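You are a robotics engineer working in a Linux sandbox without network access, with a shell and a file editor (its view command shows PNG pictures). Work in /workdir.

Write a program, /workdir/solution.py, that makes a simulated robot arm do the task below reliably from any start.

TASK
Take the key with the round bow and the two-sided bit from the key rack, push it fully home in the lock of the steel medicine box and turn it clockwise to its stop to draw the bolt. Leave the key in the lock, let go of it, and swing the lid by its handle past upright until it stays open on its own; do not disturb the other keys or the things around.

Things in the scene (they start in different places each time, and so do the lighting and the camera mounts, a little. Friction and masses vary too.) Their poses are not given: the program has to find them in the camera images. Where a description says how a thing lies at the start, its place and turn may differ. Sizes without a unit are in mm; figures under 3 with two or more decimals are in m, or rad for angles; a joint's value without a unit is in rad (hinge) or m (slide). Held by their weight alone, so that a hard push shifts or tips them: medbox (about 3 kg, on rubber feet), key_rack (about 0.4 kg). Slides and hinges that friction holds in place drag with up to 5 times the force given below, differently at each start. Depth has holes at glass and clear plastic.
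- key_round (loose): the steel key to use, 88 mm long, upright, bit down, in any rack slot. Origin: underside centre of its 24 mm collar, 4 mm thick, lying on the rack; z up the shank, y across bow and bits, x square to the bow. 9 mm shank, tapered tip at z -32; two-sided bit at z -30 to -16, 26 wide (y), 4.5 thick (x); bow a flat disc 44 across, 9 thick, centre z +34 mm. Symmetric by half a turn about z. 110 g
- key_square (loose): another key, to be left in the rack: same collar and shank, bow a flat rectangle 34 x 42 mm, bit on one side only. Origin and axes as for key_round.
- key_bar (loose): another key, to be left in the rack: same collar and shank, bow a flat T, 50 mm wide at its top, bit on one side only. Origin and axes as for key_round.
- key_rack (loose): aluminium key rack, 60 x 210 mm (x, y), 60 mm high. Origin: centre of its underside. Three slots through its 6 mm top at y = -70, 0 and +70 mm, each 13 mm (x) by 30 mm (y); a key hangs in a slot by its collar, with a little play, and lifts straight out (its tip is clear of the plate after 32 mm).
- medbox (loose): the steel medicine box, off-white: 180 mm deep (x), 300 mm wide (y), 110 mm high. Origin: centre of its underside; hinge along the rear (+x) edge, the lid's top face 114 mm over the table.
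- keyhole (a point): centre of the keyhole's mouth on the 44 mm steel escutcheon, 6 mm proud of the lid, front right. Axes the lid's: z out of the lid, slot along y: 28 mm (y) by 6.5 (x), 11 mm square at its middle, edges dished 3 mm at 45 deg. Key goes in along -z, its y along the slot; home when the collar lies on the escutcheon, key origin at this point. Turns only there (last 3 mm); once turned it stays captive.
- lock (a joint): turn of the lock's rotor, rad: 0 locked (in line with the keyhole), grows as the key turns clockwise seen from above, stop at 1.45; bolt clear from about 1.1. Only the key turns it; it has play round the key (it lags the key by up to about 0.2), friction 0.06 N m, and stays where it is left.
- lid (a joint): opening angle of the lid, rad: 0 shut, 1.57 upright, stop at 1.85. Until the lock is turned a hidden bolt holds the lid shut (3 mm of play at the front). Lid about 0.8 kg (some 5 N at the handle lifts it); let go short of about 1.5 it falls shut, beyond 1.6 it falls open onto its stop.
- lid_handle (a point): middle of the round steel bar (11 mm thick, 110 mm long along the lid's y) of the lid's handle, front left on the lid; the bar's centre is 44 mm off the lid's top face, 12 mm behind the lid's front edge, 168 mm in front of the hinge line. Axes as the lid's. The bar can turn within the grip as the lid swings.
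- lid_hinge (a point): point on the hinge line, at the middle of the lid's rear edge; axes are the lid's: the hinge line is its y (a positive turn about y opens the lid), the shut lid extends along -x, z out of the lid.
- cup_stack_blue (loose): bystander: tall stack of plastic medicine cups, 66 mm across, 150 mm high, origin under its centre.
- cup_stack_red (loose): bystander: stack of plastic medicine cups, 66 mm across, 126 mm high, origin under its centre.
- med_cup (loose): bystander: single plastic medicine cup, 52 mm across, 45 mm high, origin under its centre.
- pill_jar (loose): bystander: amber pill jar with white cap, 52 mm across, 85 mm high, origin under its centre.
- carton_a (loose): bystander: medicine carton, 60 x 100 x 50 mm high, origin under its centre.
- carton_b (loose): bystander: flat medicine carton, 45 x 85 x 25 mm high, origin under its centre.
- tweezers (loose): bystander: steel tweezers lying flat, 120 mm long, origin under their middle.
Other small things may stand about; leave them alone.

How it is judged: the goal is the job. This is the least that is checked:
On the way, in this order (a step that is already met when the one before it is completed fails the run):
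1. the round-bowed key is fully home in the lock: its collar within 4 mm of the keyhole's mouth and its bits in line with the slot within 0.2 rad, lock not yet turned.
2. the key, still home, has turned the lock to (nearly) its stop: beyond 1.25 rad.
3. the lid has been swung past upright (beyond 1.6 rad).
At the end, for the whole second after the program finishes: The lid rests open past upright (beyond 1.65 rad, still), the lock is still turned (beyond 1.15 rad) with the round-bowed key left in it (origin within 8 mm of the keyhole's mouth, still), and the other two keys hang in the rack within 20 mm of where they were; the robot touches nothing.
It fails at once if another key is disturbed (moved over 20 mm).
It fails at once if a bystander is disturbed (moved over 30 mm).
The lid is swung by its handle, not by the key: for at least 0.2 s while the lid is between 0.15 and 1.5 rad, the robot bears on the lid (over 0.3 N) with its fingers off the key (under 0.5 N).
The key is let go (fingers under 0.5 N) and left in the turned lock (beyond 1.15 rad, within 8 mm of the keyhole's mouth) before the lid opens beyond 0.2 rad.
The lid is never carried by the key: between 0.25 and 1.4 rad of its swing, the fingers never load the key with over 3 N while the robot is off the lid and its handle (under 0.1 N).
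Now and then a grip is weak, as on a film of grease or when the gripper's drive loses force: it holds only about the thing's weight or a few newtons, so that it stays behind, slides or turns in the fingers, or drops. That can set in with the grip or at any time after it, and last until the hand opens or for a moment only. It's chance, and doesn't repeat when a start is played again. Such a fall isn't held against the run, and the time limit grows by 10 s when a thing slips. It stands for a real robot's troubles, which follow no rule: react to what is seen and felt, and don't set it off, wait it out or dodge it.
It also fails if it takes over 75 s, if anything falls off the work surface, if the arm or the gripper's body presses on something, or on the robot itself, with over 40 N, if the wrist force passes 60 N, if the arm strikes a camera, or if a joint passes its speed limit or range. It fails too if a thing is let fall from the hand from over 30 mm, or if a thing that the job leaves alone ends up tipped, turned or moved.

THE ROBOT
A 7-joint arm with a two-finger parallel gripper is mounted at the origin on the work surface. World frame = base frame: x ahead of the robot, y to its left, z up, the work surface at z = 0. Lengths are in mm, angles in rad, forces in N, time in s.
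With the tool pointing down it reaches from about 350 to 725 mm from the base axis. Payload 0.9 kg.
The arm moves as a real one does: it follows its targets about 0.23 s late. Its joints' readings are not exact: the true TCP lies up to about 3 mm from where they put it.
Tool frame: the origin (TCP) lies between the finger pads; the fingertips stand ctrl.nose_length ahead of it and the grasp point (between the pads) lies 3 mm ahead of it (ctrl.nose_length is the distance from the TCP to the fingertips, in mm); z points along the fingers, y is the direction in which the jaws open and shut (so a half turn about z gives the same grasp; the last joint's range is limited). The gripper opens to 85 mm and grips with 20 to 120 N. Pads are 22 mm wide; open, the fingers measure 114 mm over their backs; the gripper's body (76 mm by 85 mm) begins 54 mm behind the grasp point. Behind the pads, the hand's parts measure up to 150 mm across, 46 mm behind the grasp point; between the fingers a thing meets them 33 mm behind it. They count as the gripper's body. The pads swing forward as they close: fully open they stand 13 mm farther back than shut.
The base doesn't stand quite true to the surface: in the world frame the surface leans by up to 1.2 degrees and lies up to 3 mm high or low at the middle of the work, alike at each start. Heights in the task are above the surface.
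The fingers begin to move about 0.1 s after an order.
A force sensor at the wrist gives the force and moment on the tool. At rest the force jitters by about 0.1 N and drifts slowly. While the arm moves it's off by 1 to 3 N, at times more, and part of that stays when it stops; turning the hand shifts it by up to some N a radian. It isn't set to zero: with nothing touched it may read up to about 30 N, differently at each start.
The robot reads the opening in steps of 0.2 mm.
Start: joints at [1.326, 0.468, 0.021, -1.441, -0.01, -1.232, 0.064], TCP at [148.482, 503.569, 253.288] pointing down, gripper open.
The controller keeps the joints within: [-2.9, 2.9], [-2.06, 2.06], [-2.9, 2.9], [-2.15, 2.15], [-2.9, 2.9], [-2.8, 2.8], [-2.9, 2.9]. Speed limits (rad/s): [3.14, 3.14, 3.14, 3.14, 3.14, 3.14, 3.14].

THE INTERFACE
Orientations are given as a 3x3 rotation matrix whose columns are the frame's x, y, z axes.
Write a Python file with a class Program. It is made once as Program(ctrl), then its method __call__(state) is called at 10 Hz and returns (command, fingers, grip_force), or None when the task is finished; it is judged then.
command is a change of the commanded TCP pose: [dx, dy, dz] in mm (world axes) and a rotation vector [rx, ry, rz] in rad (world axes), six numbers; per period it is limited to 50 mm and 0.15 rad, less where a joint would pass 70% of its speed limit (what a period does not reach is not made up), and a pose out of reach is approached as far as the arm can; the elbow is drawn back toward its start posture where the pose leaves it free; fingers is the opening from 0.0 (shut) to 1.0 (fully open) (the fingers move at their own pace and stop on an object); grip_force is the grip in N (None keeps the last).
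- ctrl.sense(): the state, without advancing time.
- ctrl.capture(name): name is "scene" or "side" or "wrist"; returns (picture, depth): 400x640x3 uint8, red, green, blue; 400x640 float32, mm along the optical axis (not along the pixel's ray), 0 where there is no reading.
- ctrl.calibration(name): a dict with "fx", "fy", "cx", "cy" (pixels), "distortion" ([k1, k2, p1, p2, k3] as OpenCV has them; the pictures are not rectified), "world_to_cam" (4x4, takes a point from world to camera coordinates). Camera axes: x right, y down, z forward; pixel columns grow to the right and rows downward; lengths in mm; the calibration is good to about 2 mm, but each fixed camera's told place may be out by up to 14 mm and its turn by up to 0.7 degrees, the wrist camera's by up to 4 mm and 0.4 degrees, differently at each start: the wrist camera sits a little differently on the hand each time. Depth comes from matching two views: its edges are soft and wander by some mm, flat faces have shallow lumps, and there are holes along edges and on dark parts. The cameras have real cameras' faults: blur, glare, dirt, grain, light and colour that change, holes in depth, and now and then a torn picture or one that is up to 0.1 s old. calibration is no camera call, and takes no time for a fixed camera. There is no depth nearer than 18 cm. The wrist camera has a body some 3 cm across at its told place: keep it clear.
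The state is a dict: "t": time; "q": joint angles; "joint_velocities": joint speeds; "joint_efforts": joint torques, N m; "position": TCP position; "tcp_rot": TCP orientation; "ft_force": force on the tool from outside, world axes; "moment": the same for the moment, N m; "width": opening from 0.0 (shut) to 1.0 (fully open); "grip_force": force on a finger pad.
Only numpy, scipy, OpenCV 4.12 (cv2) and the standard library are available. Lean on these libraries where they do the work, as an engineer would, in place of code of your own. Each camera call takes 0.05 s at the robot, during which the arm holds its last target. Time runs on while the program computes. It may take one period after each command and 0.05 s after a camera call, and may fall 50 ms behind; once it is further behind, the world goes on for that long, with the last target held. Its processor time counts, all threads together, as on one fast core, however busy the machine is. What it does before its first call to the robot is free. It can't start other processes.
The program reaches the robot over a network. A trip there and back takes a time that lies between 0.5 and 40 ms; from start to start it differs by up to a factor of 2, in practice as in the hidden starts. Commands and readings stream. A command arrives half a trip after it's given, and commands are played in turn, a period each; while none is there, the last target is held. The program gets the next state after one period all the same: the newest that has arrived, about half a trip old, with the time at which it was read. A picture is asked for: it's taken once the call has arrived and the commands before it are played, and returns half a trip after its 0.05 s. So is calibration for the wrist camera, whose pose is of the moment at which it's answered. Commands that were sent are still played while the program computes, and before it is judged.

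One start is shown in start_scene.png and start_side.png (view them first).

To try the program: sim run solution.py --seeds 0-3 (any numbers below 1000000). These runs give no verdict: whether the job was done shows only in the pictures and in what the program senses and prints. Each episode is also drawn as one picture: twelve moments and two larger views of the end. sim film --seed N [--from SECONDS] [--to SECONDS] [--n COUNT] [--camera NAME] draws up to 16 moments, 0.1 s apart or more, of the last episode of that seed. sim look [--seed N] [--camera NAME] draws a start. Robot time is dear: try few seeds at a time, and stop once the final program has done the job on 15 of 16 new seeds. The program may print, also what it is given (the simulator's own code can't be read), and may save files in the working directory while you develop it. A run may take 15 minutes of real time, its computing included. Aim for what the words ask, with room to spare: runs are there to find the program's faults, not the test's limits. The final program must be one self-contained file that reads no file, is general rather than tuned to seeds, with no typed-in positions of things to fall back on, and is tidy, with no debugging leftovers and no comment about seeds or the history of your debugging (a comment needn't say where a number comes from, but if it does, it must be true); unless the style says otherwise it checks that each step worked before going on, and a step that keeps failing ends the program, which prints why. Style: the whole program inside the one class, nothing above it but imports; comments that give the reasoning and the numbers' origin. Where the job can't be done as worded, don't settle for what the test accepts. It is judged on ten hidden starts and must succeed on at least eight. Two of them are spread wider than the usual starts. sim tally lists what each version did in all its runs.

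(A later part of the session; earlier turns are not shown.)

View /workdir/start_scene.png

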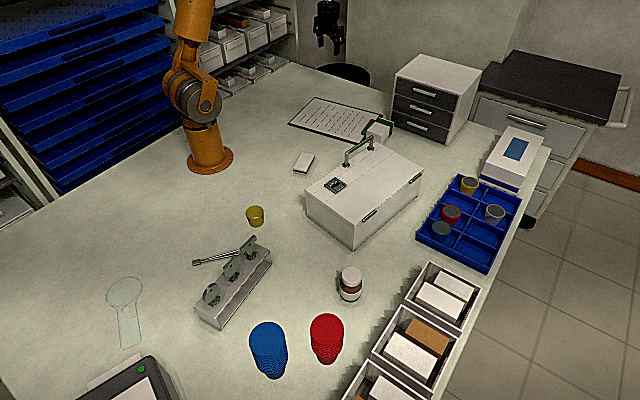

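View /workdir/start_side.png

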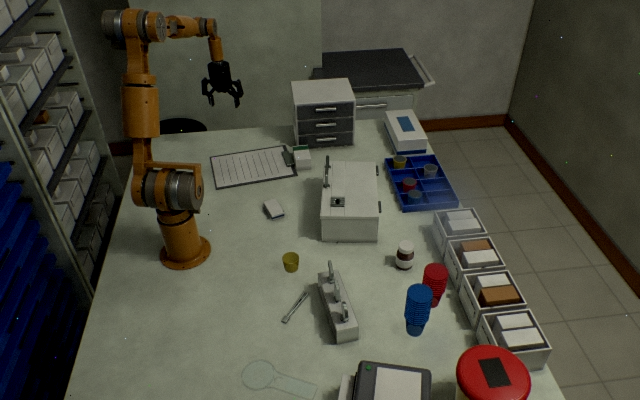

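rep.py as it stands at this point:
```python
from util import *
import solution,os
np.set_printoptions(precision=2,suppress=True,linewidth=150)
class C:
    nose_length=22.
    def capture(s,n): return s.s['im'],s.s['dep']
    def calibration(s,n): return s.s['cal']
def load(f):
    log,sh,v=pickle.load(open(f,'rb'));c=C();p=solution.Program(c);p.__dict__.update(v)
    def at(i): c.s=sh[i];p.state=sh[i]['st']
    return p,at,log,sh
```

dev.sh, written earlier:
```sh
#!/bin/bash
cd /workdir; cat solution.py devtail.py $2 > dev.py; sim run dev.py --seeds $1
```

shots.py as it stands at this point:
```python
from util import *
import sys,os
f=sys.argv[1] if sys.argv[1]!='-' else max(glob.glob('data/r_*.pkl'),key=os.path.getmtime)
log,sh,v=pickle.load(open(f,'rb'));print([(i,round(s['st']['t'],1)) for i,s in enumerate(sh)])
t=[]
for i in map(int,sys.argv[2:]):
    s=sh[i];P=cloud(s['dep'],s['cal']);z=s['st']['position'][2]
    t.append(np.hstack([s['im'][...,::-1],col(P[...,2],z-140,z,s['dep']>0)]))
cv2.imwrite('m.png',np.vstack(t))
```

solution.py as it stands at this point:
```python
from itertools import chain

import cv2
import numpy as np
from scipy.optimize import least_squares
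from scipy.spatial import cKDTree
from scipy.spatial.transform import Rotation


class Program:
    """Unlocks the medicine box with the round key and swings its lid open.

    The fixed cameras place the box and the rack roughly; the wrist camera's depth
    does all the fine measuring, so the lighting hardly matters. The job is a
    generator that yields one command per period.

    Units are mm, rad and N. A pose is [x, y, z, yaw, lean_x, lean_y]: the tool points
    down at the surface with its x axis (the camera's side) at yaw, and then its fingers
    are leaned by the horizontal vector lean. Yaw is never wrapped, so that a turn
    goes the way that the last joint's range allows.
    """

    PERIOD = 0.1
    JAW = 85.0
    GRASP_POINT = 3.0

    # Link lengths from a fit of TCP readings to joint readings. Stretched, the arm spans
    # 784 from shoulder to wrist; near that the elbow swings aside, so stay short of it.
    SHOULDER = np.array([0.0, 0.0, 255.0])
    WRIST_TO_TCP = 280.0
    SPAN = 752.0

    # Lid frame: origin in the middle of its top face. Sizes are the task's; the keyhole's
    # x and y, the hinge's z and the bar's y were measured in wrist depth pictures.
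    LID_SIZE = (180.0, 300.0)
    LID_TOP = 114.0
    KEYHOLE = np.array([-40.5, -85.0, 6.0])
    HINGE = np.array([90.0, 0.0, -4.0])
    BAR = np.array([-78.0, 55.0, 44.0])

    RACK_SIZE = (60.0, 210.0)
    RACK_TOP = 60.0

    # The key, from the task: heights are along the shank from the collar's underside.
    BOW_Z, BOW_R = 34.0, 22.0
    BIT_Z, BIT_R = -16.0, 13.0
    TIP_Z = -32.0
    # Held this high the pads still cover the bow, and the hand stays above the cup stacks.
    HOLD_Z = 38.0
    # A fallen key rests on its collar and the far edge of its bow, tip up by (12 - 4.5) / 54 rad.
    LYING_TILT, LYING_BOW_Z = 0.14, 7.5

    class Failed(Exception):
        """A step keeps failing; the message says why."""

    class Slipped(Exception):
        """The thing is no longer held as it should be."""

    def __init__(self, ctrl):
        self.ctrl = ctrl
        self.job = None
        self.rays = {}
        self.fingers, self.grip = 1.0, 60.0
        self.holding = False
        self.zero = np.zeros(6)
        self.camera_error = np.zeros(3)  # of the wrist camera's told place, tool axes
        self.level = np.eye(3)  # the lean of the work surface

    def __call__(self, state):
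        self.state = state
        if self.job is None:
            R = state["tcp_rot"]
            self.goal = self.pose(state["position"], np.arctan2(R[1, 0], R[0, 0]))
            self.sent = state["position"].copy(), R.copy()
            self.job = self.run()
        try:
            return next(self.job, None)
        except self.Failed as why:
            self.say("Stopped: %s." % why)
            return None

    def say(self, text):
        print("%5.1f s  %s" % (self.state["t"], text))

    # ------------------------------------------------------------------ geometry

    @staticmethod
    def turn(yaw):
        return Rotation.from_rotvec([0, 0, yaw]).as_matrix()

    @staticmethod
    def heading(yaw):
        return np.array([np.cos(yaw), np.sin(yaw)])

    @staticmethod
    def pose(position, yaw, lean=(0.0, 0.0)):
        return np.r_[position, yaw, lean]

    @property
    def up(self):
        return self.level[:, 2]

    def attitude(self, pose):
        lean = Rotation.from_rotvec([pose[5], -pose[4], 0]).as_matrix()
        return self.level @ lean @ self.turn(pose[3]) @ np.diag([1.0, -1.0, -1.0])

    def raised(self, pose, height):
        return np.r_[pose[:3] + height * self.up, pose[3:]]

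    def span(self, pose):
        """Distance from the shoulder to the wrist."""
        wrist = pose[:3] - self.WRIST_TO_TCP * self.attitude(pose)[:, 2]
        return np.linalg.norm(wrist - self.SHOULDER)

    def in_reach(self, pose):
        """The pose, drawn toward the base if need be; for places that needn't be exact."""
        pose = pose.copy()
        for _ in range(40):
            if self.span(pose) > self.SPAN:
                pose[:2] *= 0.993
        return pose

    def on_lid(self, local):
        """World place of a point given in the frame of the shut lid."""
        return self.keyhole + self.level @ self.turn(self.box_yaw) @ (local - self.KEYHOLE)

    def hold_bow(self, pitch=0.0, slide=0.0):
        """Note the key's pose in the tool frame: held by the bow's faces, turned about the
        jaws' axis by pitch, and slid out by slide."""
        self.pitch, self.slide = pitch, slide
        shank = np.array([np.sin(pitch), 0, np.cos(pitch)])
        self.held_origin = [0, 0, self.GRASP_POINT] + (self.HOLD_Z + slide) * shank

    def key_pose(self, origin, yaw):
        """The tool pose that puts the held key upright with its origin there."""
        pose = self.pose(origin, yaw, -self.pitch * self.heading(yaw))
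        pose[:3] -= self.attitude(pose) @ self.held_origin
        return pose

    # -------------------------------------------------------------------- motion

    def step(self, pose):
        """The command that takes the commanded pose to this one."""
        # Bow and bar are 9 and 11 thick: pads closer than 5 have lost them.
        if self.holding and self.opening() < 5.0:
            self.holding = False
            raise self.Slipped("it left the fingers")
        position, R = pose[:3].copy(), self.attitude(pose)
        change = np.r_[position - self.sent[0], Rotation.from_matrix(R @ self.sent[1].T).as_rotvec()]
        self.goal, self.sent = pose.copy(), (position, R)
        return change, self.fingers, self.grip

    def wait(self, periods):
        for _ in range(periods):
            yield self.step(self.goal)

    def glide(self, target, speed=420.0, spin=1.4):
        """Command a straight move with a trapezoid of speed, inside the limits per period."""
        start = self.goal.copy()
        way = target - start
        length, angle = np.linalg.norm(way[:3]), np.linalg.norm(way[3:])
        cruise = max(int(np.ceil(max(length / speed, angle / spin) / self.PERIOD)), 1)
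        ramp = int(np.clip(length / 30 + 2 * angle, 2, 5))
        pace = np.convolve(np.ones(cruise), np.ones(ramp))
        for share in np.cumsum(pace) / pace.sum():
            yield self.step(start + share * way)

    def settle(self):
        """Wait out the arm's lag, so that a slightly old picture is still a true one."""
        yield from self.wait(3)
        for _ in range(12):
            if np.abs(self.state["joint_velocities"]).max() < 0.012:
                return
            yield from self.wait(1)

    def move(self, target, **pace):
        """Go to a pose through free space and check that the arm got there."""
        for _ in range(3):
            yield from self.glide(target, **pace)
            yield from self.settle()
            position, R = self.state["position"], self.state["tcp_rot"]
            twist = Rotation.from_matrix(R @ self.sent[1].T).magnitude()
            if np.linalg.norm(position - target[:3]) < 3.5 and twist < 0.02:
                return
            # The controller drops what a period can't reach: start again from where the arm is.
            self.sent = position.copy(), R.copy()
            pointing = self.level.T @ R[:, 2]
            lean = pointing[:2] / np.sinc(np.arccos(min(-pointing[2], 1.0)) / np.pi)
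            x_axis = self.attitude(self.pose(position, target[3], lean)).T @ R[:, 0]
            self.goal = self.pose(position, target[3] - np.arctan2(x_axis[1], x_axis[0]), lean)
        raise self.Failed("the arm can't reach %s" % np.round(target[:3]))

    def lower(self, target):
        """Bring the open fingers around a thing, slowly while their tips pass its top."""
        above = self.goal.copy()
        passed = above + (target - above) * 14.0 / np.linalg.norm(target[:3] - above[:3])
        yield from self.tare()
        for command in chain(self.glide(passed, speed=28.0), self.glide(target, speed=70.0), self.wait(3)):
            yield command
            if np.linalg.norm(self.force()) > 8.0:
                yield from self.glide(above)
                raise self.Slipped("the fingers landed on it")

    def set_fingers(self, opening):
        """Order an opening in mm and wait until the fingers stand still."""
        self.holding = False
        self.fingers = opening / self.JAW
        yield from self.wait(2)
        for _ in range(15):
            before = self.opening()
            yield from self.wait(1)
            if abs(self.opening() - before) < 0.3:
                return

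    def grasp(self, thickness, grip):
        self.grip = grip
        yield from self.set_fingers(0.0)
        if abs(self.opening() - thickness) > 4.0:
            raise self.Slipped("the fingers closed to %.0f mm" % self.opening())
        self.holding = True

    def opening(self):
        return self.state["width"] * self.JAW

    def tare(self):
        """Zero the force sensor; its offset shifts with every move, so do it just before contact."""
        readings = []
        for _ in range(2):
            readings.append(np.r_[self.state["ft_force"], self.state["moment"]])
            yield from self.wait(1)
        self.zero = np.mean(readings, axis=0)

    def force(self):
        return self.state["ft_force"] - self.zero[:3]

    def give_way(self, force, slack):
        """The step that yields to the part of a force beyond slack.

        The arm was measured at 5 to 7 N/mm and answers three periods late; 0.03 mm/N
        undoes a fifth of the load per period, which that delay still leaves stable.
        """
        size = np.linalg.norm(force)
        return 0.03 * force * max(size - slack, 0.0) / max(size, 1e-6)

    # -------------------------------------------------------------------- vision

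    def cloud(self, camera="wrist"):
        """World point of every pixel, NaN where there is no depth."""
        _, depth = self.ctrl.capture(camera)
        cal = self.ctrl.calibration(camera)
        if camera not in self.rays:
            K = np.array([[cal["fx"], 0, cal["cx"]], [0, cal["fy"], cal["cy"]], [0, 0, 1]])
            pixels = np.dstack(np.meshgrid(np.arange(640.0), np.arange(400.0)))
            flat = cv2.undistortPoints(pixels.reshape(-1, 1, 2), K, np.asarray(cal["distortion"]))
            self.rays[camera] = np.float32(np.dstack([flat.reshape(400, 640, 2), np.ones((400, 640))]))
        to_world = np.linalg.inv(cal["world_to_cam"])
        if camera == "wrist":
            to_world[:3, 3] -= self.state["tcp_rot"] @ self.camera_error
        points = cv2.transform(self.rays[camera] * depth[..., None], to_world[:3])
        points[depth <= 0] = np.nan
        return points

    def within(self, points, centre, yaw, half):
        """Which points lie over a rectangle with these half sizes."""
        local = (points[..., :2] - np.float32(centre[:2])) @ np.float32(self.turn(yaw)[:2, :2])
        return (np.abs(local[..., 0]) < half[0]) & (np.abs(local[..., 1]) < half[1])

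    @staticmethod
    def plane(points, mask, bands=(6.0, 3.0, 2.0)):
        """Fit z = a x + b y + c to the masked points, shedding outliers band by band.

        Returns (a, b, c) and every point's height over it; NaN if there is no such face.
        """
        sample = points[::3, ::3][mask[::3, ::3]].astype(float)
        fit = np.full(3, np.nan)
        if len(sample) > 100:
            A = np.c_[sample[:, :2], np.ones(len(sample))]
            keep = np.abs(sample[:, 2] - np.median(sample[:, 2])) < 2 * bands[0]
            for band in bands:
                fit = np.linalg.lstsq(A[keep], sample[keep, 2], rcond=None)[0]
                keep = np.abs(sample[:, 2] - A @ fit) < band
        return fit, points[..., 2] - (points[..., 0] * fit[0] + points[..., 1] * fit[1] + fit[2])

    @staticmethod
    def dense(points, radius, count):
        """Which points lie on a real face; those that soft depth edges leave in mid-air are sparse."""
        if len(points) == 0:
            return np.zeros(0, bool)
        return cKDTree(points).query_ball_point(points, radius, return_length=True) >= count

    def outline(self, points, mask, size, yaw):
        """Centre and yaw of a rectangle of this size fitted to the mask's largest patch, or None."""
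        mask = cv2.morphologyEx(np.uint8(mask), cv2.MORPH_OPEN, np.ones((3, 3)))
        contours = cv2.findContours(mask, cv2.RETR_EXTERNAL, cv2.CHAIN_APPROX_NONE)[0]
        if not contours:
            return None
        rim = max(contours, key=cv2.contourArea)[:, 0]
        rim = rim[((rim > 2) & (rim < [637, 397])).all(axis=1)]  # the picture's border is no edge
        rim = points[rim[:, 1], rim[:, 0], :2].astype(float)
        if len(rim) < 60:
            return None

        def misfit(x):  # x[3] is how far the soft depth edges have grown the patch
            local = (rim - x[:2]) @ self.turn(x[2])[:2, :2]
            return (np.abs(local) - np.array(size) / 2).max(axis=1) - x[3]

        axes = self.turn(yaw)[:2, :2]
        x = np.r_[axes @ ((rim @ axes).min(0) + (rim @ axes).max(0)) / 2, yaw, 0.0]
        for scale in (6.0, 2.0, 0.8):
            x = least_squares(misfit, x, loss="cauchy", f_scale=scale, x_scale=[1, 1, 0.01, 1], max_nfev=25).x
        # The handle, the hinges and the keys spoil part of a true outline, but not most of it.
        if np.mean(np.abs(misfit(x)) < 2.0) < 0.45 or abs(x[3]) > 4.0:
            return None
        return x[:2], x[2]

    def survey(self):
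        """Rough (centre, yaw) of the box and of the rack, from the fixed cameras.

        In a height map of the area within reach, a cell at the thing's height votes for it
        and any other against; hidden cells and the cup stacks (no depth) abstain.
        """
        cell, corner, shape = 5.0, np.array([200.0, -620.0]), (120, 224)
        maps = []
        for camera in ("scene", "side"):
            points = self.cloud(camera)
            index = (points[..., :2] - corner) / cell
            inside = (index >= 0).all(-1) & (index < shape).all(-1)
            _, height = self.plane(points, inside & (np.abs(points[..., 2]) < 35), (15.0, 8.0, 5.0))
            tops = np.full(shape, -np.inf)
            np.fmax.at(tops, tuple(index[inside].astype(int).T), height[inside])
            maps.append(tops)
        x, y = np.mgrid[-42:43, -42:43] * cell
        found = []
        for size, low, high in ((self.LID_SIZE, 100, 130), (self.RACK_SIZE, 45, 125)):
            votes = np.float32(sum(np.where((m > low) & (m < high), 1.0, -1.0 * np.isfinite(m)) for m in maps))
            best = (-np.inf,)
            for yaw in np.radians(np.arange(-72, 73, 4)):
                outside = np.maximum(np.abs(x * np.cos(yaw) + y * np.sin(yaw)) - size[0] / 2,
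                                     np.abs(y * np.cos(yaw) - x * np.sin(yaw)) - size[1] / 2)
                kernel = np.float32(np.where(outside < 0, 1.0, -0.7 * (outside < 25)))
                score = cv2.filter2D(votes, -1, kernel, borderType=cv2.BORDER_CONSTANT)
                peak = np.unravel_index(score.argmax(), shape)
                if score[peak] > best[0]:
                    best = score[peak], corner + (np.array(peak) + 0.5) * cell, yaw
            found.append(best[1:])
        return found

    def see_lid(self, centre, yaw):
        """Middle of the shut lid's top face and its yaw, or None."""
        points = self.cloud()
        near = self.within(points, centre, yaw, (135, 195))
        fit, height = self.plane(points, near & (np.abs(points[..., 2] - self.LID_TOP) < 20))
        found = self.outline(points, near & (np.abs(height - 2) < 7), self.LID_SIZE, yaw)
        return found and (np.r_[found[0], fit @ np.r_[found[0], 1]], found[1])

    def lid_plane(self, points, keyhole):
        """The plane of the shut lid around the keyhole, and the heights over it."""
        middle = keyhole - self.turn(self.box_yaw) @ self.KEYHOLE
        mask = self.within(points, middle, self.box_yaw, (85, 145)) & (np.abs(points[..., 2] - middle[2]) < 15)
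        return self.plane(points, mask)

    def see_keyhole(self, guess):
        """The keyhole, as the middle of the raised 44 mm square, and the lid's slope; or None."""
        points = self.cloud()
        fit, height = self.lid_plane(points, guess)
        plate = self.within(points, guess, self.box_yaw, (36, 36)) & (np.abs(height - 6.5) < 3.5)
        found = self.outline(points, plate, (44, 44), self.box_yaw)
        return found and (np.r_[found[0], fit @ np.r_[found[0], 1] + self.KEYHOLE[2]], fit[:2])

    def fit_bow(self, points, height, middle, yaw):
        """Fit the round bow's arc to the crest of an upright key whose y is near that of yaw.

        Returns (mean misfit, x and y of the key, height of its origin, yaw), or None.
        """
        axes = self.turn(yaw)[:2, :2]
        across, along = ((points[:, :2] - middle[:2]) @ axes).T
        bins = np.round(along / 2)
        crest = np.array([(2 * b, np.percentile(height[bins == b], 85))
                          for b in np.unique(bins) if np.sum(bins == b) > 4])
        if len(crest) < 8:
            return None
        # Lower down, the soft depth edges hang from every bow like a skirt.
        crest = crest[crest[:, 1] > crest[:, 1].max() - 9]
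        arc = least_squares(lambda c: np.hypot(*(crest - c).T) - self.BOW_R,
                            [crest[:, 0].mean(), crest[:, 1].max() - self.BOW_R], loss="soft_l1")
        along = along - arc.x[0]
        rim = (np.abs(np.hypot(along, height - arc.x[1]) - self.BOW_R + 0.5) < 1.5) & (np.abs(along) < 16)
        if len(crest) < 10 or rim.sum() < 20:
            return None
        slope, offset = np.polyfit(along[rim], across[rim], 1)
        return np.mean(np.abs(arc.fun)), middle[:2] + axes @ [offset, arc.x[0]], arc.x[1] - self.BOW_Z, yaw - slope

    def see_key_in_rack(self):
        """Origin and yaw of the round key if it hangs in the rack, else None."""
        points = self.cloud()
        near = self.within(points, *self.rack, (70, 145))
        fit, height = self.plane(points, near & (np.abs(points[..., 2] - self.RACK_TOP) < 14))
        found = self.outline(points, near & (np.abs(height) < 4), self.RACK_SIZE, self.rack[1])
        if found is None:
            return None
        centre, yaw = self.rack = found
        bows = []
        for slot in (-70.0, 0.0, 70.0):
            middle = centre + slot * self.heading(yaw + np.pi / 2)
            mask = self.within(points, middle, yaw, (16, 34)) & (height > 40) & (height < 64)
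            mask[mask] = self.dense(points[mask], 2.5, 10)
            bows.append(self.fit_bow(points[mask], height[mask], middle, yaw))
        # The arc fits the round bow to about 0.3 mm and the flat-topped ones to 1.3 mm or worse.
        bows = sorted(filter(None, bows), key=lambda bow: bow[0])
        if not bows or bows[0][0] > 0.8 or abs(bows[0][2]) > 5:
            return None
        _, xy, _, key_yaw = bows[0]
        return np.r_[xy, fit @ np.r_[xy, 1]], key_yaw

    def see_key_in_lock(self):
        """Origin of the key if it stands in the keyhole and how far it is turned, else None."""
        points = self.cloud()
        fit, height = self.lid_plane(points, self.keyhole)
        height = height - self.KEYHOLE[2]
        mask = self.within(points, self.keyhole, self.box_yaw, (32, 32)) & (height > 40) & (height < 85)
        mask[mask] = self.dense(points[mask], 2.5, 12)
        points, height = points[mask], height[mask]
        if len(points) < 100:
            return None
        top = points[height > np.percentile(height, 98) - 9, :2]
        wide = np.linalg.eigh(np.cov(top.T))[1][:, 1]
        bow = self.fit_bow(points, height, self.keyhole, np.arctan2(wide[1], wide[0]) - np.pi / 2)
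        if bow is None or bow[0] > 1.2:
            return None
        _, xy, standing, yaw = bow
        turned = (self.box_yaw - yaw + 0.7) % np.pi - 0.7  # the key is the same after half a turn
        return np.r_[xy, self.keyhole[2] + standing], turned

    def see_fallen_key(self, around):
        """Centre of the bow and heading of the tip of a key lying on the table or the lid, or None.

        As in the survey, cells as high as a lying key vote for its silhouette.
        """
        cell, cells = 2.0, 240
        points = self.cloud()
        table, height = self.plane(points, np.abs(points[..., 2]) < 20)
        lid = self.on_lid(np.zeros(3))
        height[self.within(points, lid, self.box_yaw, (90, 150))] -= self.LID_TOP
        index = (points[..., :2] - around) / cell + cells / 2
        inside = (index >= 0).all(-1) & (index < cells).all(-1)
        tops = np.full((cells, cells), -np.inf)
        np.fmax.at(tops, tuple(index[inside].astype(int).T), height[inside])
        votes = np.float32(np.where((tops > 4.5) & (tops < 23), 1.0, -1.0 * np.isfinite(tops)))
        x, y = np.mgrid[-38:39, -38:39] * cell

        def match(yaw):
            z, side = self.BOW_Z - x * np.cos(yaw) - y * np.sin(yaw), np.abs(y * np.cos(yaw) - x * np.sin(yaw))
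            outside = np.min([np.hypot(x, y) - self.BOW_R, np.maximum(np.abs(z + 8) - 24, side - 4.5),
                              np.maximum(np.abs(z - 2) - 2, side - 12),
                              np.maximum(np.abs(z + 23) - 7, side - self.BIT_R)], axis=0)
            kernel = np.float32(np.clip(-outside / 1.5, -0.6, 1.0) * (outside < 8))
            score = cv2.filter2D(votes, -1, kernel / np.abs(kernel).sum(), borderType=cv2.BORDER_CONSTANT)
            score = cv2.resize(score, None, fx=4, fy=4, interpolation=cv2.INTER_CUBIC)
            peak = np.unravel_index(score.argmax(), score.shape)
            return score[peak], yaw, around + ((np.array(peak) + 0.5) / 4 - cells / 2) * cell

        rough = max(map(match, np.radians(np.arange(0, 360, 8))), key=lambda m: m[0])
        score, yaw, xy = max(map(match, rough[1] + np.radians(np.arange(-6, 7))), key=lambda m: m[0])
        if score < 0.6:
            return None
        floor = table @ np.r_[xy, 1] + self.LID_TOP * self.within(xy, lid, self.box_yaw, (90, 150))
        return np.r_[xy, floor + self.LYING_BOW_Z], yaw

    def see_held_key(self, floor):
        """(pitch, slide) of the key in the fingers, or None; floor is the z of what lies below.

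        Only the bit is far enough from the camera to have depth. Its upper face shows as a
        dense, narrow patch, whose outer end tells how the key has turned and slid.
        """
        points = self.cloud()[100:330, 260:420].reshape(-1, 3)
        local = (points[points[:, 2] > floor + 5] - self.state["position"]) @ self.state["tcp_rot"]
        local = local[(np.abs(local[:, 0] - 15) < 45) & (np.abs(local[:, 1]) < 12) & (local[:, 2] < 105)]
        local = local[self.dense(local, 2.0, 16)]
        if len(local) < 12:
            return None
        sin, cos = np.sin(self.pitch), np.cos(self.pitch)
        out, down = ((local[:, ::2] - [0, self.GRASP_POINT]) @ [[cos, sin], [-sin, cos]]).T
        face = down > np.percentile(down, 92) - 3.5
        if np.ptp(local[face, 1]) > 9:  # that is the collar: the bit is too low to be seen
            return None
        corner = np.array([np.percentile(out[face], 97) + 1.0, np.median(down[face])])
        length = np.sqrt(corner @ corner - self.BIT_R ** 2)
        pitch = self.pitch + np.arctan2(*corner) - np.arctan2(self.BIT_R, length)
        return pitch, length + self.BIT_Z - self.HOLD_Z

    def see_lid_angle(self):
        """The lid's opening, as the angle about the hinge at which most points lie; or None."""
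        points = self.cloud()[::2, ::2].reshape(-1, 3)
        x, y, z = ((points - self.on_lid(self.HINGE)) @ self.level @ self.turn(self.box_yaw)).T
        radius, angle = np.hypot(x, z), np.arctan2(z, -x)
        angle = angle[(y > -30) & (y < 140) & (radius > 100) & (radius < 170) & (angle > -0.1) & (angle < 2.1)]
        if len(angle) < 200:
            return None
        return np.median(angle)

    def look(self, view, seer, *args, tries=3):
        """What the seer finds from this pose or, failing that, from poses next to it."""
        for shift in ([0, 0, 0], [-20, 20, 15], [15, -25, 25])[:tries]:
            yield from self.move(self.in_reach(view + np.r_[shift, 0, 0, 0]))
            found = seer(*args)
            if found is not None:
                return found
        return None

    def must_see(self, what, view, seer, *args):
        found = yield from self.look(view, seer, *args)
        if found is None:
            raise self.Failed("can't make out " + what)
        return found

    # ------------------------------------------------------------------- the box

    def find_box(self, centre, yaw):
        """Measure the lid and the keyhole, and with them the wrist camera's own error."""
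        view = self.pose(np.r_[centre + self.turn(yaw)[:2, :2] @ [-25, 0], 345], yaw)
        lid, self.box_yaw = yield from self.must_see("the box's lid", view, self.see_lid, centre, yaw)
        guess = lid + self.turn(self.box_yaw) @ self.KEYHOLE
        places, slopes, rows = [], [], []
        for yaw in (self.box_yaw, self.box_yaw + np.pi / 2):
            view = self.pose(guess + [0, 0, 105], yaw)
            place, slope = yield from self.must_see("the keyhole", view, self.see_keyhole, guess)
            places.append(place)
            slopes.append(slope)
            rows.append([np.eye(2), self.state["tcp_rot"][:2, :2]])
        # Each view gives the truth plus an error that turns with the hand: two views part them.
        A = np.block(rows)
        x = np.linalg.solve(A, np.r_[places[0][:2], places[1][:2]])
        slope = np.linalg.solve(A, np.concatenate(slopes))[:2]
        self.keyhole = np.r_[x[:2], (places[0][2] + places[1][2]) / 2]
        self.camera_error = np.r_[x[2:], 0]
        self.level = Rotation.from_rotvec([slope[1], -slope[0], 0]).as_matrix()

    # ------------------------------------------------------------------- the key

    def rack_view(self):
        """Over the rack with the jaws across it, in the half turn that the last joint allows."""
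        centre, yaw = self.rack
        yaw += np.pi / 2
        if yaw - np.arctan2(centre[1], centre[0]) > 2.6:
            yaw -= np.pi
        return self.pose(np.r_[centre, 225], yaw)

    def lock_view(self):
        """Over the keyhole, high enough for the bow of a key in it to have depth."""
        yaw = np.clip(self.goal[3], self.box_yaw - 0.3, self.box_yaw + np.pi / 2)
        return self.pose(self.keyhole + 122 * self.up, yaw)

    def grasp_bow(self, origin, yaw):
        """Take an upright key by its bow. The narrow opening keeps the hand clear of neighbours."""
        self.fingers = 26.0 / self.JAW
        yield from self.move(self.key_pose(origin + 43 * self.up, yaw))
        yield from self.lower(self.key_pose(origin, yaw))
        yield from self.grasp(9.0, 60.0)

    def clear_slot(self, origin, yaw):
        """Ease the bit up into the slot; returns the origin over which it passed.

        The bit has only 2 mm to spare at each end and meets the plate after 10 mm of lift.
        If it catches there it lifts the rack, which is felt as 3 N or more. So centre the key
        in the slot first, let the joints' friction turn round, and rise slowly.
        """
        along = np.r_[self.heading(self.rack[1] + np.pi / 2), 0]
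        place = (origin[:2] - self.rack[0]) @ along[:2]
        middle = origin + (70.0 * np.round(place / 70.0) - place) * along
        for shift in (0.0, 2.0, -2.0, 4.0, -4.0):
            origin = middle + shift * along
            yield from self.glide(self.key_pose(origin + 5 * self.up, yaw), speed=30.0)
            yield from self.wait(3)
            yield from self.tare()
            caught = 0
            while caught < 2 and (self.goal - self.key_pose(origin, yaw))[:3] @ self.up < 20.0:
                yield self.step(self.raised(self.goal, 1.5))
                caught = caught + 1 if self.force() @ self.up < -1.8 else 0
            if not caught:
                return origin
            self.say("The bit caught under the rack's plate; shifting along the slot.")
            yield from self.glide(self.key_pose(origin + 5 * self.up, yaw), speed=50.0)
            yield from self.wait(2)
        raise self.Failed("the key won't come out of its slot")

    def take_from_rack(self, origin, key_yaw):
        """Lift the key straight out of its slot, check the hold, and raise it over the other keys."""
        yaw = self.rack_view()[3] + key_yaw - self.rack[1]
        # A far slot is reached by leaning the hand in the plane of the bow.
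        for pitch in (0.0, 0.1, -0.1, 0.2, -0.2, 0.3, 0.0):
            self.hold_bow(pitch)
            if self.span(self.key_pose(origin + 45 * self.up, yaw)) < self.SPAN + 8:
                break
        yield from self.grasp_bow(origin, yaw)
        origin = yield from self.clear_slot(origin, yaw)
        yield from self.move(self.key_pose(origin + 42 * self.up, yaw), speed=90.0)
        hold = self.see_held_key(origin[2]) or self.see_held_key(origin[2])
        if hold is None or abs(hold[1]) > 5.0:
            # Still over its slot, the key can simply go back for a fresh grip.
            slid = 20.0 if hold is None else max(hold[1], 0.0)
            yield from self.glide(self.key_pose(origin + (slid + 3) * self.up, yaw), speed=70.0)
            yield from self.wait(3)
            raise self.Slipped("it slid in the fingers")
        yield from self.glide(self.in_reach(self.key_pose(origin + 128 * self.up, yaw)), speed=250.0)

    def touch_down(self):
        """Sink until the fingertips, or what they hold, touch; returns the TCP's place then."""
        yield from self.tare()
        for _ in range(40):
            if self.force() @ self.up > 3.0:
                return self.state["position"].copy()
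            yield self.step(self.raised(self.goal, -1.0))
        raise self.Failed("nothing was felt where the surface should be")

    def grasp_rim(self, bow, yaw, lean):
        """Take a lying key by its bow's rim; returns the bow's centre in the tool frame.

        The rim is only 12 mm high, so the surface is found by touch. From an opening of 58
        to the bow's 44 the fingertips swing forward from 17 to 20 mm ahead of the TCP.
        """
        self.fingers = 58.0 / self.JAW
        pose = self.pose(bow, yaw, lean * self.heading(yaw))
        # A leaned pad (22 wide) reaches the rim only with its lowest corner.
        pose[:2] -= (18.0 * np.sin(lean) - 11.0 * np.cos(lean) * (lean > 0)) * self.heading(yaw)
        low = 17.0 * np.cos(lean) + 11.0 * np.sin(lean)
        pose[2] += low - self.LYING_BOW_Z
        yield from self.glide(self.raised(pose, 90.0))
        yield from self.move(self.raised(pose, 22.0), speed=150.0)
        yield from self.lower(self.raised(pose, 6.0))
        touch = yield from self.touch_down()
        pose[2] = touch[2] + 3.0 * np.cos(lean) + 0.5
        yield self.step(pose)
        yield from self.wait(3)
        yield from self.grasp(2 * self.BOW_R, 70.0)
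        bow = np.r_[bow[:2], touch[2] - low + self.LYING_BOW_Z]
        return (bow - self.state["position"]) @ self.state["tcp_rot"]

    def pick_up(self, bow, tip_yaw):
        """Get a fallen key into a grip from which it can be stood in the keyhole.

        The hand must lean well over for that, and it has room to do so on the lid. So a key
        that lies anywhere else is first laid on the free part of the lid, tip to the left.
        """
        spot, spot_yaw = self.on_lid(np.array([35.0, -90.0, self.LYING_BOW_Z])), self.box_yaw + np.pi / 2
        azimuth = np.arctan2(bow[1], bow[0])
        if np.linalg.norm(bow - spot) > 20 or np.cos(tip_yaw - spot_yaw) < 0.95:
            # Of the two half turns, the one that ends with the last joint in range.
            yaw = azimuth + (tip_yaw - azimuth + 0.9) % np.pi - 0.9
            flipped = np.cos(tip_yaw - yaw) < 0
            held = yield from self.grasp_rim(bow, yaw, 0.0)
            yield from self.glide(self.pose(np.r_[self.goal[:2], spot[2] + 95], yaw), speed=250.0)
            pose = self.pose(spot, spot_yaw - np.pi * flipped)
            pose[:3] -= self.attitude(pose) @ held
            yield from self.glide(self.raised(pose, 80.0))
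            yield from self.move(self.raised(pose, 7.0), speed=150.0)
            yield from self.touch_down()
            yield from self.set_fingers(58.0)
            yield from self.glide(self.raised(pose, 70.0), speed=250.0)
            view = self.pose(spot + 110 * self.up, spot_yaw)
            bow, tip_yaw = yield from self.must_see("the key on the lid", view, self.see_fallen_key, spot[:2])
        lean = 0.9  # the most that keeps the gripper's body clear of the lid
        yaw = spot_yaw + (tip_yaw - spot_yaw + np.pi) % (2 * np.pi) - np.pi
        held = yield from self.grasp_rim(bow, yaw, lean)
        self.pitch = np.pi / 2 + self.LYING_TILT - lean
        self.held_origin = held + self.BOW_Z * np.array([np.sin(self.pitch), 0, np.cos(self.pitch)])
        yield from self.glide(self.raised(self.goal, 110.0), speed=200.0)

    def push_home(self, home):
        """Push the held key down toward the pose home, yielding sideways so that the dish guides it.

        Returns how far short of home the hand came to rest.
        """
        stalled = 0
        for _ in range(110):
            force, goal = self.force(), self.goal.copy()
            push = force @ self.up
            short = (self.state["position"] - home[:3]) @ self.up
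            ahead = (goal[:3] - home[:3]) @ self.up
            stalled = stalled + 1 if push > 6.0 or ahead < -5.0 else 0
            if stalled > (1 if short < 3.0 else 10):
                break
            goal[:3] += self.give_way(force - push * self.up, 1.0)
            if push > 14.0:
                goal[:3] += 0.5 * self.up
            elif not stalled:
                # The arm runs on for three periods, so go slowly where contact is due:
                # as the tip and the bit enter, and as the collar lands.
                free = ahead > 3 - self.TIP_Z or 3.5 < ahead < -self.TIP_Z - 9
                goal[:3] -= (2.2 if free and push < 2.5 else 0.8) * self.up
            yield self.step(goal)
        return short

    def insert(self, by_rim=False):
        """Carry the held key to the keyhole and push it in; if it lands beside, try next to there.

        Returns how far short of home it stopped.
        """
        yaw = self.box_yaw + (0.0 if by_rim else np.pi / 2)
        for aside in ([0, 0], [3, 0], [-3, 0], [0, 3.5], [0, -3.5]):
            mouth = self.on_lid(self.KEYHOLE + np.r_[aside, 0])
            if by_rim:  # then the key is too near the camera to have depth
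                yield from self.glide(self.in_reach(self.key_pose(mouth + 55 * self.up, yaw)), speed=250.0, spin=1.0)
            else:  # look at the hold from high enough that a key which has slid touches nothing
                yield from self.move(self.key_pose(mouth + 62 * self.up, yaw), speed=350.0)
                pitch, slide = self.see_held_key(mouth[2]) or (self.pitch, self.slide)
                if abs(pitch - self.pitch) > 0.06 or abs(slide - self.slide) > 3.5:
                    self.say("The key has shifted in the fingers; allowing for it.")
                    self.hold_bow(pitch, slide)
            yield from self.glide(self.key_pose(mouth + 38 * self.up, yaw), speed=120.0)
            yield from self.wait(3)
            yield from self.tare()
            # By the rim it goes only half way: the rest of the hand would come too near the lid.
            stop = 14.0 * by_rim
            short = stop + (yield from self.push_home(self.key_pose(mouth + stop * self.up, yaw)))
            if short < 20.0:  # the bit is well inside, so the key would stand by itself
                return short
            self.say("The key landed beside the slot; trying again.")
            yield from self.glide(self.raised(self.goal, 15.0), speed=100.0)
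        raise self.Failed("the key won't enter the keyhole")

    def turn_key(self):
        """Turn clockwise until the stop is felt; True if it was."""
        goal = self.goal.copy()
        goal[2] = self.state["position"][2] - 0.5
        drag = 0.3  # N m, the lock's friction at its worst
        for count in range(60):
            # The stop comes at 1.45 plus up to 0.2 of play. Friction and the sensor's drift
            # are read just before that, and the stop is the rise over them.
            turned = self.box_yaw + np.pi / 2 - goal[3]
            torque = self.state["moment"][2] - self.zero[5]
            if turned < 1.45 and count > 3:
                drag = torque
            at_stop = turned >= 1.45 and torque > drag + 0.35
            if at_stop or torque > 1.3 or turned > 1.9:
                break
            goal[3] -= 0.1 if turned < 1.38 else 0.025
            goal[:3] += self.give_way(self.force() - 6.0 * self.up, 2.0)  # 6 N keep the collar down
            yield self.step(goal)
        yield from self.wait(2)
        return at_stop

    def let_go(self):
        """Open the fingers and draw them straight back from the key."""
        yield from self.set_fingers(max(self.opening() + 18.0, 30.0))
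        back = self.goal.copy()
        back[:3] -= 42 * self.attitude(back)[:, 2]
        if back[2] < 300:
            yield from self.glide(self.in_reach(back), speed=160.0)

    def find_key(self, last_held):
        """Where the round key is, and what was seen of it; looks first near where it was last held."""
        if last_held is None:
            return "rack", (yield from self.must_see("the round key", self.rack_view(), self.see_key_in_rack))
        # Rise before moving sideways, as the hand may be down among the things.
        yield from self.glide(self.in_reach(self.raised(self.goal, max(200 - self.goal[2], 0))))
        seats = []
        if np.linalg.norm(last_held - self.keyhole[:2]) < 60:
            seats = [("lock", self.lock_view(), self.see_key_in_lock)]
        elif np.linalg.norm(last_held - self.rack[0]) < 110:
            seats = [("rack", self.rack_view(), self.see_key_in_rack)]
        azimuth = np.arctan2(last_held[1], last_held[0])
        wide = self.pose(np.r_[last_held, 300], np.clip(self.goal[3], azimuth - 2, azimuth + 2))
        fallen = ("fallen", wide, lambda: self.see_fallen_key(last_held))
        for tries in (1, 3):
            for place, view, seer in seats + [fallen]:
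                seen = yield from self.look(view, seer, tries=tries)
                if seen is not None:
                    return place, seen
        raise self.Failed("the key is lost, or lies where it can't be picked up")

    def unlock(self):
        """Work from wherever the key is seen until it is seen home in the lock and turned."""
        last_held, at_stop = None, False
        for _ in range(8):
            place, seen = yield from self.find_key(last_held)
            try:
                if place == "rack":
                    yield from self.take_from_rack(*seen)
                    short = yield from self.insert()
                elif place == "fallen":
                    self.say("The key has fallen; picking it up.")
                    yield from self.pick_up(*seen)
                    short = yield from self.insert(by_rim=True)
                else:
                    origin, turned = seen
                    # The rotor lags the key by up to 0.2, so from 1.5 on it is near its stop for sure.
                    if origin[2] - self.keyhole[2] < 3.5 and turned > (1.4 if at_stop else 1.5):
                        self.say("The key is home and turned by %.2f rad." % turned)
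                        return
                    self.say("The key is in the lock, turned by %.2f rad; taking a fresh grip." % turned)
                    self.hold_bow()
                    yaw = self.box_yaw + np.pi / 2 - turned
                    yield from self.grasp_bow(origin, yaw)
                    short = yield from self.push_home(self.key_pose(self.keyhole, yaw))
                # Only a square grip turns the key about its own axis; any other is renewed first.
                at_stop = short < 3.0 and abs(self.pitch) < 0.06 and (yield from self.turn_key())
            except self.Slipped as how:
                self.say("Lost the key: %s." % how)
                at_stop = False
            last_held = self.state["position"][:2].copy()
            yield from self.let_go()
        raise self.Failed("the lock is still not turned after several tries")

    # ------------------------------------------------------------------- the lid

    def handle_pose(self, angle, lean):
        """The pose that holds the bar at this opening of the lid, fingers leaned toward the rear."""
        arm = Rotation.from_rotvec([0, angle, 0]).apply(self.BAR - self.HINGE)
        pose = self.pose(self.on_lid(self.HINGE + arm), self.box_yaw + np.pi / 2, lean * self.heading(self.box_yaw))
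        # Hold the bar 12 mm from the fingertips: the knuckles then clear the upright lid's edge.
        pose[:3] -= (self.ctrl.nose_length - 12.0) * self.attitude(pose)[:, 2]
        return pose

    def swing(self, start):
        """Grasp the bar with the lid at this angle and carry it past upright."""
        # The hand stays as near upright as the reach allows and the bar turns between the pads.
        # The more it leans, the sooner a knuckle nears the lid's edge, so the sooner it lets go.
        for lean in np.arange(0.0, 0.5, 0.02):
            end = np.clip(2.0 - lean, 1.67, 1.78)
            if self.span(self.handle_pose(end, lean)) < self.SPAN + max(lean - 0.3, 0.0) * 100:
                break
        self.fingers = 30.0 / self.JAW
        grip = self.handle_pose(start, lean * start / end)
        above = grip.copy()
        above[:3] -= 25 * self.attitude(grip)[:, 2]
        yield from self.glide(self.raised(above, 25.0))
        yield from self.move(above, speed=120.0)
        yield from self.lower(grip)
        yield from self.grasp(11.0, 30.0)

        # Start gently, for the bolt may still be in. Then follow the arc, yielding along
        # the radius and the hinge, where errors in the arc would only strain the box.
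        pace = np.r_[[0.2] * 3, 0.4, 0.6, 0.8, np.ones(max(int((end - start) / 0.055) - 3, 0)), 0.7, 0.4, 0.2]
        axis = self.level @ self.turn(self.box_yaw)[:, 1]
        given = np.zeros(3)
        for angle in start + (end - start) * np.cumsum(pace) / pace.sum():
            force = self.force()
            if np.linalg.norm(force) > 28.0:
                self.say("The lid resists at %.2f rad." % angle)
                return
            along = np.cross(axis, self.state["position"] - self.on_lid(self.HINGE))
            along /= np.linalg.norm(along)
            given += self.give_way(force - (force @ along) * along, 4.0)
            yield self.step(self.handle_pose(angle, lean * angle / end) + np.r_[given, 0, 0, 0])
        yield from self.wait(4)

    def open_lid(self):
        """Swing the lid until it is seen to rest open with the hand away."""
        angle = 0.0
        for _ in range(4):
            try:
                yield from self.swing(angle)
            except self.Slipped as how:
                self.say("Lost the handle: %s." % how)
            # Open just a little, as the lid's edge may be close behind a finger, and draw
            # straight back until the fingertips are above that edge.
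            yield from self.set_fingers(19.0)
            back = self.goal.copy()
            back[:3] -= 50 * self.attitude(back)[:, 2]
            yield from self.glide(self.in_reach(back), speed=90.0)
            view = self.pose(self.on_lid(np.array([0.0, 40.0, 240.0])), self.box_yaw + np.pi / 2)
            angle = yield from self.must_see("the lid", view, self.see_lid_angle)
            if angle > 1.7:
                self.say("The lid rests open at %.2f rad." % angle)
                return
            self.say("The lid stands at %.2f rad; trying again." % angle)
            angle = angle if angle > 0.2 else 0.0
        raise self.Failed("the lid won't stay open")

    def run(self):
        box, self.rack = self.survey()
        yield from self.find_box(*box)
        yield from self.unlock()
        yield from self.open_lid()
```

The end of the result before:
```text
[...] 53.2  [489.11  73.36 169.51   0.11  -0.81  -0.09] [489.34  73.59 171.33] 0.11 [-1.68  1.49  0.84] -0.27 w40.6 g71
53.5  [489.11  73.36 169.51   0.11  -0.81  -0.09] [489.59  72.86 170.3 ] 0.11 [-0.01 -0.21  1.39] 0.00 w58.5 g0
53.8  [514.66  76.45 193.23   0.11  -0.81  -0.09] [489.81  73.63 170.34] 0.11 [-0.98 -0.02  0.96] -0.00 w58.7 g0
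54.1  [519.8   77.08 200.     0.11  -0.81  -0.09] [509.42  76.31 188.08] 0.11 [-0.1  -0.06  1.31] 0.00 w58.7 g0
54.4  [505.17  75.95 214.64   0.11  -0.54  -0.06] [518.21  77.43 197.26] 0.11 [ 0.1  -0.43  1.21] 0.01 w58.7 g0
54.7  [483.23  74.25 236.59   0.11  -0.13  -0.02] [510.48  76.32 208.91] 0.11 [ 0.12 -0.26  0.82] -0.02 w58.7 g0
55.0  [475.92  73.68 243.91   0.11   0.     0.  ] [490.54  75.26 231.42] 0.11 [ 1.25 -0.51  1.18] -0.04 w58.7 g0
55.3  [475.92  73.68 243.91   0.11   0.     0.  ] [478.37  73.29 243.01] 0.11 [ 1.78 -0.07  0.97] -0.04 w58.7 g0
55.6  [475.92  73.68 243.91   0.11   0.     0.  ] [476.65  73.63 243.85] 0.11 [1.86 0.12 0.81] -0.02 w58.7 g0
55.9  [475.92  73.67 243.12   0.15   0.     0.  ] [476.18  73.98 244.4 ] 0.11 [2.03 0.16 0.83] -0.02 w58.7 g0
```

```bash
cd /workdir; python3 - <<'E'
s=open('solution.py').read()
def rep(a,b):
    global s
    assert s.count(a)==1,(s.count(a),a); s=s.replace(a,b)
rep("""        _, xy, standing, yaw = bow
""","""        _, xy, standing, yaw = bow
        if np.linalg.norm(xy - self.keyhole[:2]) > 7 or standing < -4:  # only lying about there
            return None
""")
rep("""        lid = self.on_lid(np.zeros(3))
        height[self.within(points, lid, self.box_yaw, (90, 150))] -= self.LID_TOP
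""","""        lid = self.on_lid(np.zeros(3))
        height[self.within(points, lid, self.box_yaw, (90, 150))] -= self.LID_TOP
        height[self.within(points, self.keyhole, self.box_yaw, (22, 22))] -= self.KEYHOLE[2]
""")
rep("""        return np.r_[xy, floor + self.LYING_BOW_Z], yaw
""","""        # The hand, which widens upward from its fingers, needs room around the bow.
        near = points[self.within(points, xy, yaw, (42, 70))]
        along, side = np.abs((near[:, :2] - xy) @ self.turn(yaw)[:2, :2]).T
        hand = floor + 28 + np.maximum(1.3 * np.maximum(side - 45, 0), 2.0 * np.maximum(along - 18, 0))
        if self.dense(near[near[:, 2] > hand], 3.0, 8).sum() > 30:
            return None
        return np.r_[xy, floor + self.LYING_BOW_Z], yaw
""")
rep("""lying on the table or the lid, or None.

""","""lying on the table or the lid;
        None if there is none that the hand can get at.

""")
rep("""        yield from self.glide(self.raised(pose, 90.0))
        yield from self.move(self.raised(pose, 22.0), speed=150.0)
        yield from self.lower(self.raised(pose, 6.0))
        touch = yield from self.touch_down()
""","""        yield from self.glide(self.raised(pose, 120.0 if lean == 0 else 70.0))
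        yield from self.glide(self.raised(pose, 20.0), speed=200.0)
        yield from self.wait(3)
        yield from self.lower(self.raised(pose, 4.0))
        touch = yield from self.touch_down()
""")
rep("""        yield from self.tare()
        for _ in range(40):
            if self.force() @ self.up > 3.0:""","""        for _ in range(25):
            if self.force() @ self.up > 3.0:""")
rep("""            yield from self.glide(self.raised(pose, 80.0))
            yield from self.move(self.raised(pose, 7.0), speed=150.0)
            yield from self.touch_down()
""","""            yield from self.glide(self.raised(pose, 80.0))
            yield from self.glide(self.raised(pose, 8.0), speed=200.0)
            yield from self.wait(4)
            yield from self.tare()
            yield from self.touch_down()
""")
rep("""        # Rise before moving sideways, as the hand may be down among the things.
        yield from self.glide(self.in_reach(self.raised(self.goal, max(200 - self.goal[2], 0))))
""","""        if self.goal[2] < 195:  # the hand may be down among the things
            yield from self.glide(self.in_reach(self.raised(self.goal, 200 - self.goal[2])))
""")
rep("""                seen = yield from self.look(view, seer, tries=tries)
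""","""                if place == "fallen":
                    self.fingers = 1.0  # out of the camera's way
                seen = yield from self.look(view, seer, tries=tries)
""")
rep("""        if back[2] < 300:
            yield from self.glide(self.in_reach(back), speed=160.0)""","""        yield from self.glide(self.in_reach(back), speed=160.0)""")
rep("(2.2 if free","(1.8 if free")
rep("""        if hold is None or abs(hold[1]) > 5.0:
            # Still over its slot, the key can simply go back for a fresh grip.
            slid = 20.0 if hold is None else max(hold[1], 0.0)
            yield from self.glide(self.key_pose(origin + (slid + 3) * self.up, yaw), speed=70.0)
            yield from self.wait(3)
            raise""","""        if may_put_back and (hold is None or abs(hold[1]) > 5.0):
            # Still over its slot, the key can simply go back for a fresh grip.
            yield from self.tare()
            yield from self.push_home(self.key_pose(origin, yaw))
            raise""")
rep("def take_from_rack(self, origin, key_yaw):","def take_from_rack(self, origin, key_yaw, may_put_back):")
rep("""        for _ in range(8):
            place, seen""","""        for attempt in range(8):
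            place, seen""")
rep("self.take_from_rack(*seen)","self.take_from_rack(*seen, may_put_back=attempt < 2)")
rep("""        # Start gently, for the bolt may still be in. Then follow the arc, yielding along
        # the radius and the hinge, where errors in the arc would only strain the box.""","""        # Follow the arc, starting and ending gently, and yield along the radius and the
        # hinge, where errors in the arc would only strain the box.""")
rep("at_stop = short < 3.0 and","at_stop = abs(short) < 4.0 and")
open('solution.py','w').write(s)
E
cat > cups.py <<'E'
from rep import *
for f in sorted(glob.glob('data/r_*.pkl'))[1:]:
    p,at,log,sh=load(f);at(5);o,y=p.see_key_in_rack();out=[]
    s=sh[5];cal=s['cal'];T=np.linalg.inv(cal['world_to_cam']);D=p.rays['wrist']@T[:3,:3].T
    hsv=cv2.cvtColor(s['im'],cv2.COLOR_RGB2HSV);hole=s['dep']<=0
    for name,H,m in (('blue',150,(hsv[...,0]>95)&(hsv[...,0]<125)),('red',126,(hsv[...,0]<8)|(hsv[...,0]>165))):
        m=cv2.morphologyEx(np.uint8(m&hole&(hsv[...,1]>110)&(hsv[...,2]>30)),cv2.MORPH_OPEN,np.ones((9,9)))>0
        X=T[:3,3]+D[m]*((o[2]-60+H-T[2,3])/D[m][:,2:3]);G=np.zeros((800,800),np.uint8)
        L=(X[:,:2]-p.rack[0])@p.turn(p.rack[1])[:2,:2];L=L[(abs(L)<395).all(1)];G[tuple((L+400).astype(int).T)]=1
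        d=cv2.distanceTransform(cv2.morphologyEx(G,cv2.MORPH_CLOSE,np.ones((3,3))),cv2.DIST_L2,5);c=np.array(np.unravel_index(d.argmax(),d.shape))-400
        if d.max()>22: out.append((name,c,round(d.max()),'gap to rack',round(np.hypot(*np.maximum(abs(c)-[30,105],0))-33)))
    print(f[-12:],'key',((o[:2]-p.rack[0])@p.turn(p.rack[1])[:2,:2]).round(),out)
E
python3 cups.py
cat > inj2.py <<'E'
_Dev=Program
class Program(_Dev):
    first=True; cut=None; n_turn=0; n_swing=0
    def hold_bow(s,pitch=0.,slide=0.):
        if s.first: pitch,slide=(0.15,10.) if s.box_yaw>0 else (-0.15,0.)
        super().hold_bow(pitch,slide)
    def take_from_rack(s,*a,**k):
        yield from super().take_from_rack(*a,may_put_back=False)
        s.first=False; s.hold_bow()
    def turn_key(s):
        s.n_turn+=1
        if s.n_turn==1 and s.box_yaw>0: s.cut=[6,60,0.3]
        r=yield from super().turn_key(); s.cut=None; return r
    def swing(s,a):
        s.n_swing+=1
        return (yield from super().swing(a))
    def __call__(s,st):
        r=super().__call__(st)
        if s.n_swing==1 and s.holding and st['position'][2]>265 and s.box_yaw<0: s.cut=[0,3,0.25]; s.n_swing=2
        if s.cut and r is not None:
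            s.cut[0]-=1
            if -s.cut[1]<=s.cut[0]<0: r=(r[0],s.cut[2],r[2])
        return r
E
./dev.sh 26,41 inj2.py
```

```text
215989.6.pkl key [-1. -0.] [('blue', array([128,  15]), 26, 'gap to rack', 65)]
215991.6.pkl key [0. 1.] []
215995.9.pkl key [  1. -72.] [('blue', array([124,  71]), 26, 'gap to rack', 61)]
216014.7.pkl key [ 2. 72.] [('red', array([122,  35]), 31, 'gap to rack', 59)]
216241.4.pkl key [ 2. 72.] [('red', array([123,  34]), 31, 'gap to rack', 60)]
216246.3.pkl key [-1. 70.] [('red', array([151, -80]), 24, 'gap to rack', 88)]
216247.8.pkl key [ 2. 70.] [('red', array([ 93, 110]), 30, 'gap to rack', 30)]
216247.9.pkl key [-1. 72.] []
216332.6.pkl key [ 0. 72.] []
216334.2.pkl key [-1.  0.] []
216347.2.pkl key [  1. -67.] [('red', array([  49, -114]), 25, 'gap to rack', -12)]
216348.0.pkl key [  1. -70.] [('red', array([93, -7]), 26, 'gap to rack', 30)]
216807.0.pkl key [  2. -70.] [('red', array([116, -24]), 26, 'gap to rack', 53)]
seed 26: ran (58.93 s, 0.15 s of it while the program computed)
  peaks (forces smoothed over 0.04 s; joint_speed as a share of its limit): {'wrist_N': 15.26, 'joint_speed': 0.38}
  printed:
       3.4 see_lid #2 ([483.9 178.5 116.7] 0.10)
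       11.4 see_key_in_rack #5 ([ 588.4 -311.1   63. ] 0.10)
       16.7 clear_slot [ 588.4 -311.3   63. ] maxF [0.8 0.8 4.4] Mz 0.03 w 7.7 q4 -1.15
       17.6 see_held_key #6 (0.16 10.80)
       21.3 see_held_key #7 (0.15 11.77)
     21.3 s  The key has shifted in the fingers; allowing for it.
       26.1 push_home -1.40 maxF [1.2 0.4 7.1] Mz 0.02 w 7.7 q4 -1.73
       27.9 see_key_in_lock #8 ([457.7  87.6 124. ] 0.02)
     27.9 s  The key is in the lock, turned by 0.02 rad; taking a fresh grip.
       31.1 push_home 1.14 maxF [4.3 0.2 9. ] Mz 0.03 w 8.3 q4 -1.74
       34.7 turn_key False maxF [ 4.4  1.4 11.2] Mz 0.17 w 25.5 q4 -1.70
       37.2 see_key_in_lock #9 ([457.   86.9 124. ] 1.29)
     37.2 s  The key is in the lock, turned by 1.29 rad; taking a fresh grip.
       41.1 push_home 1.12 maxF [1.3 2.3 8.5] Mz 0.02 w 8.3 q4 -1.75
       42.6 turn_key True maxF [ 3.2  3.  14.7] Mz 1.05 w 8.3 q4 -1.73
       45.2 see_key_in_lock #10 ([456.4  87.9 124. ] 1.56)
     45.2 s  The key is home and turned by 1.56 rad.
       54.9 swing None maxF [9.  4.9 9.8] Mz 0.09 w 9.3 q4 -0.63
       57.5 see_lid_angle #11 1.85
     57.5 s  The lid rests open at 1.85 rad.
    log /workdir/data/r_217092.4 cam [-2.5 -2.   0. ]
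seed 41: ran (43.13 s, 0.14 s of it while the program computed)
  peaks (forces smoothed over 0.04 s; joint_speed as a share of its limit): {'wrist_N': 20.65, 'joint_speed': 0.39}
  printed:
       3.5 see_lid #2 ([502.9 136.5 118.5] -0.09)
       10.8 see_key_in_rack #5 ([ 448.6 -211.8   66.8] 0.27)
       15.9 clear_slot [ 448.6 -211.8   66.8] maxF [1.2 0.5 6.1] Mz 0.01 w 8.1 q4 -1.61
       16.8 see_held_key #6 None
       16.8 see_held_key #7 None
       20.3 see_held_key #8 None
       23.7 push_home 28.34 maxF [ 3.9  1.6 17.8] Mz 0.01 w 8.1 q4 -1.73
     23.7 s  The key landed beside the slot; trying again.
       24.8 see_held_key #9 None
       28.1 push_home 28.64 maxF [ 7.8  1.4 20.4] Mz 0.00 w 8.1 q4 -1.72
     28.1 s  The key landed beside the slot; trying again.
       29.2 see_held_key #10 None
       32.6 push_home 28.29 maxF [ 1.6  1.2 17. ] Mz 0.02 w 8.1 q4 -1.74
     32.6 s  The key landed beside the slot; trying again.
       33.7 see_held_key #11 None
       37.1 push_home 27.76 maxF [ 3.7  1.3 16.2] Mz 0.02 w 8.1 q4 -1.73
     37.1 s  The key landed beside the slot; trying again.
       38.2 see_held_key #12 None
       41.5 push_home 28.80 maxF [ 2.5  3.6 17.3] Mz 0.01 w 8.1 q4 -1.73
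     41.5 s  The key landed beside the slot; trying again.
     41.8 s  Stopped: the key won't enter the keyhole.
    log /workdir/data/r_217048.9 cam [ 2.8 -0.9  0. ]
seed 26 drawn, picture: /workdir/pics/film_44_26.png
seed 41 drawn, picture: /workdir/pics/film_44_41.png
2 run
```

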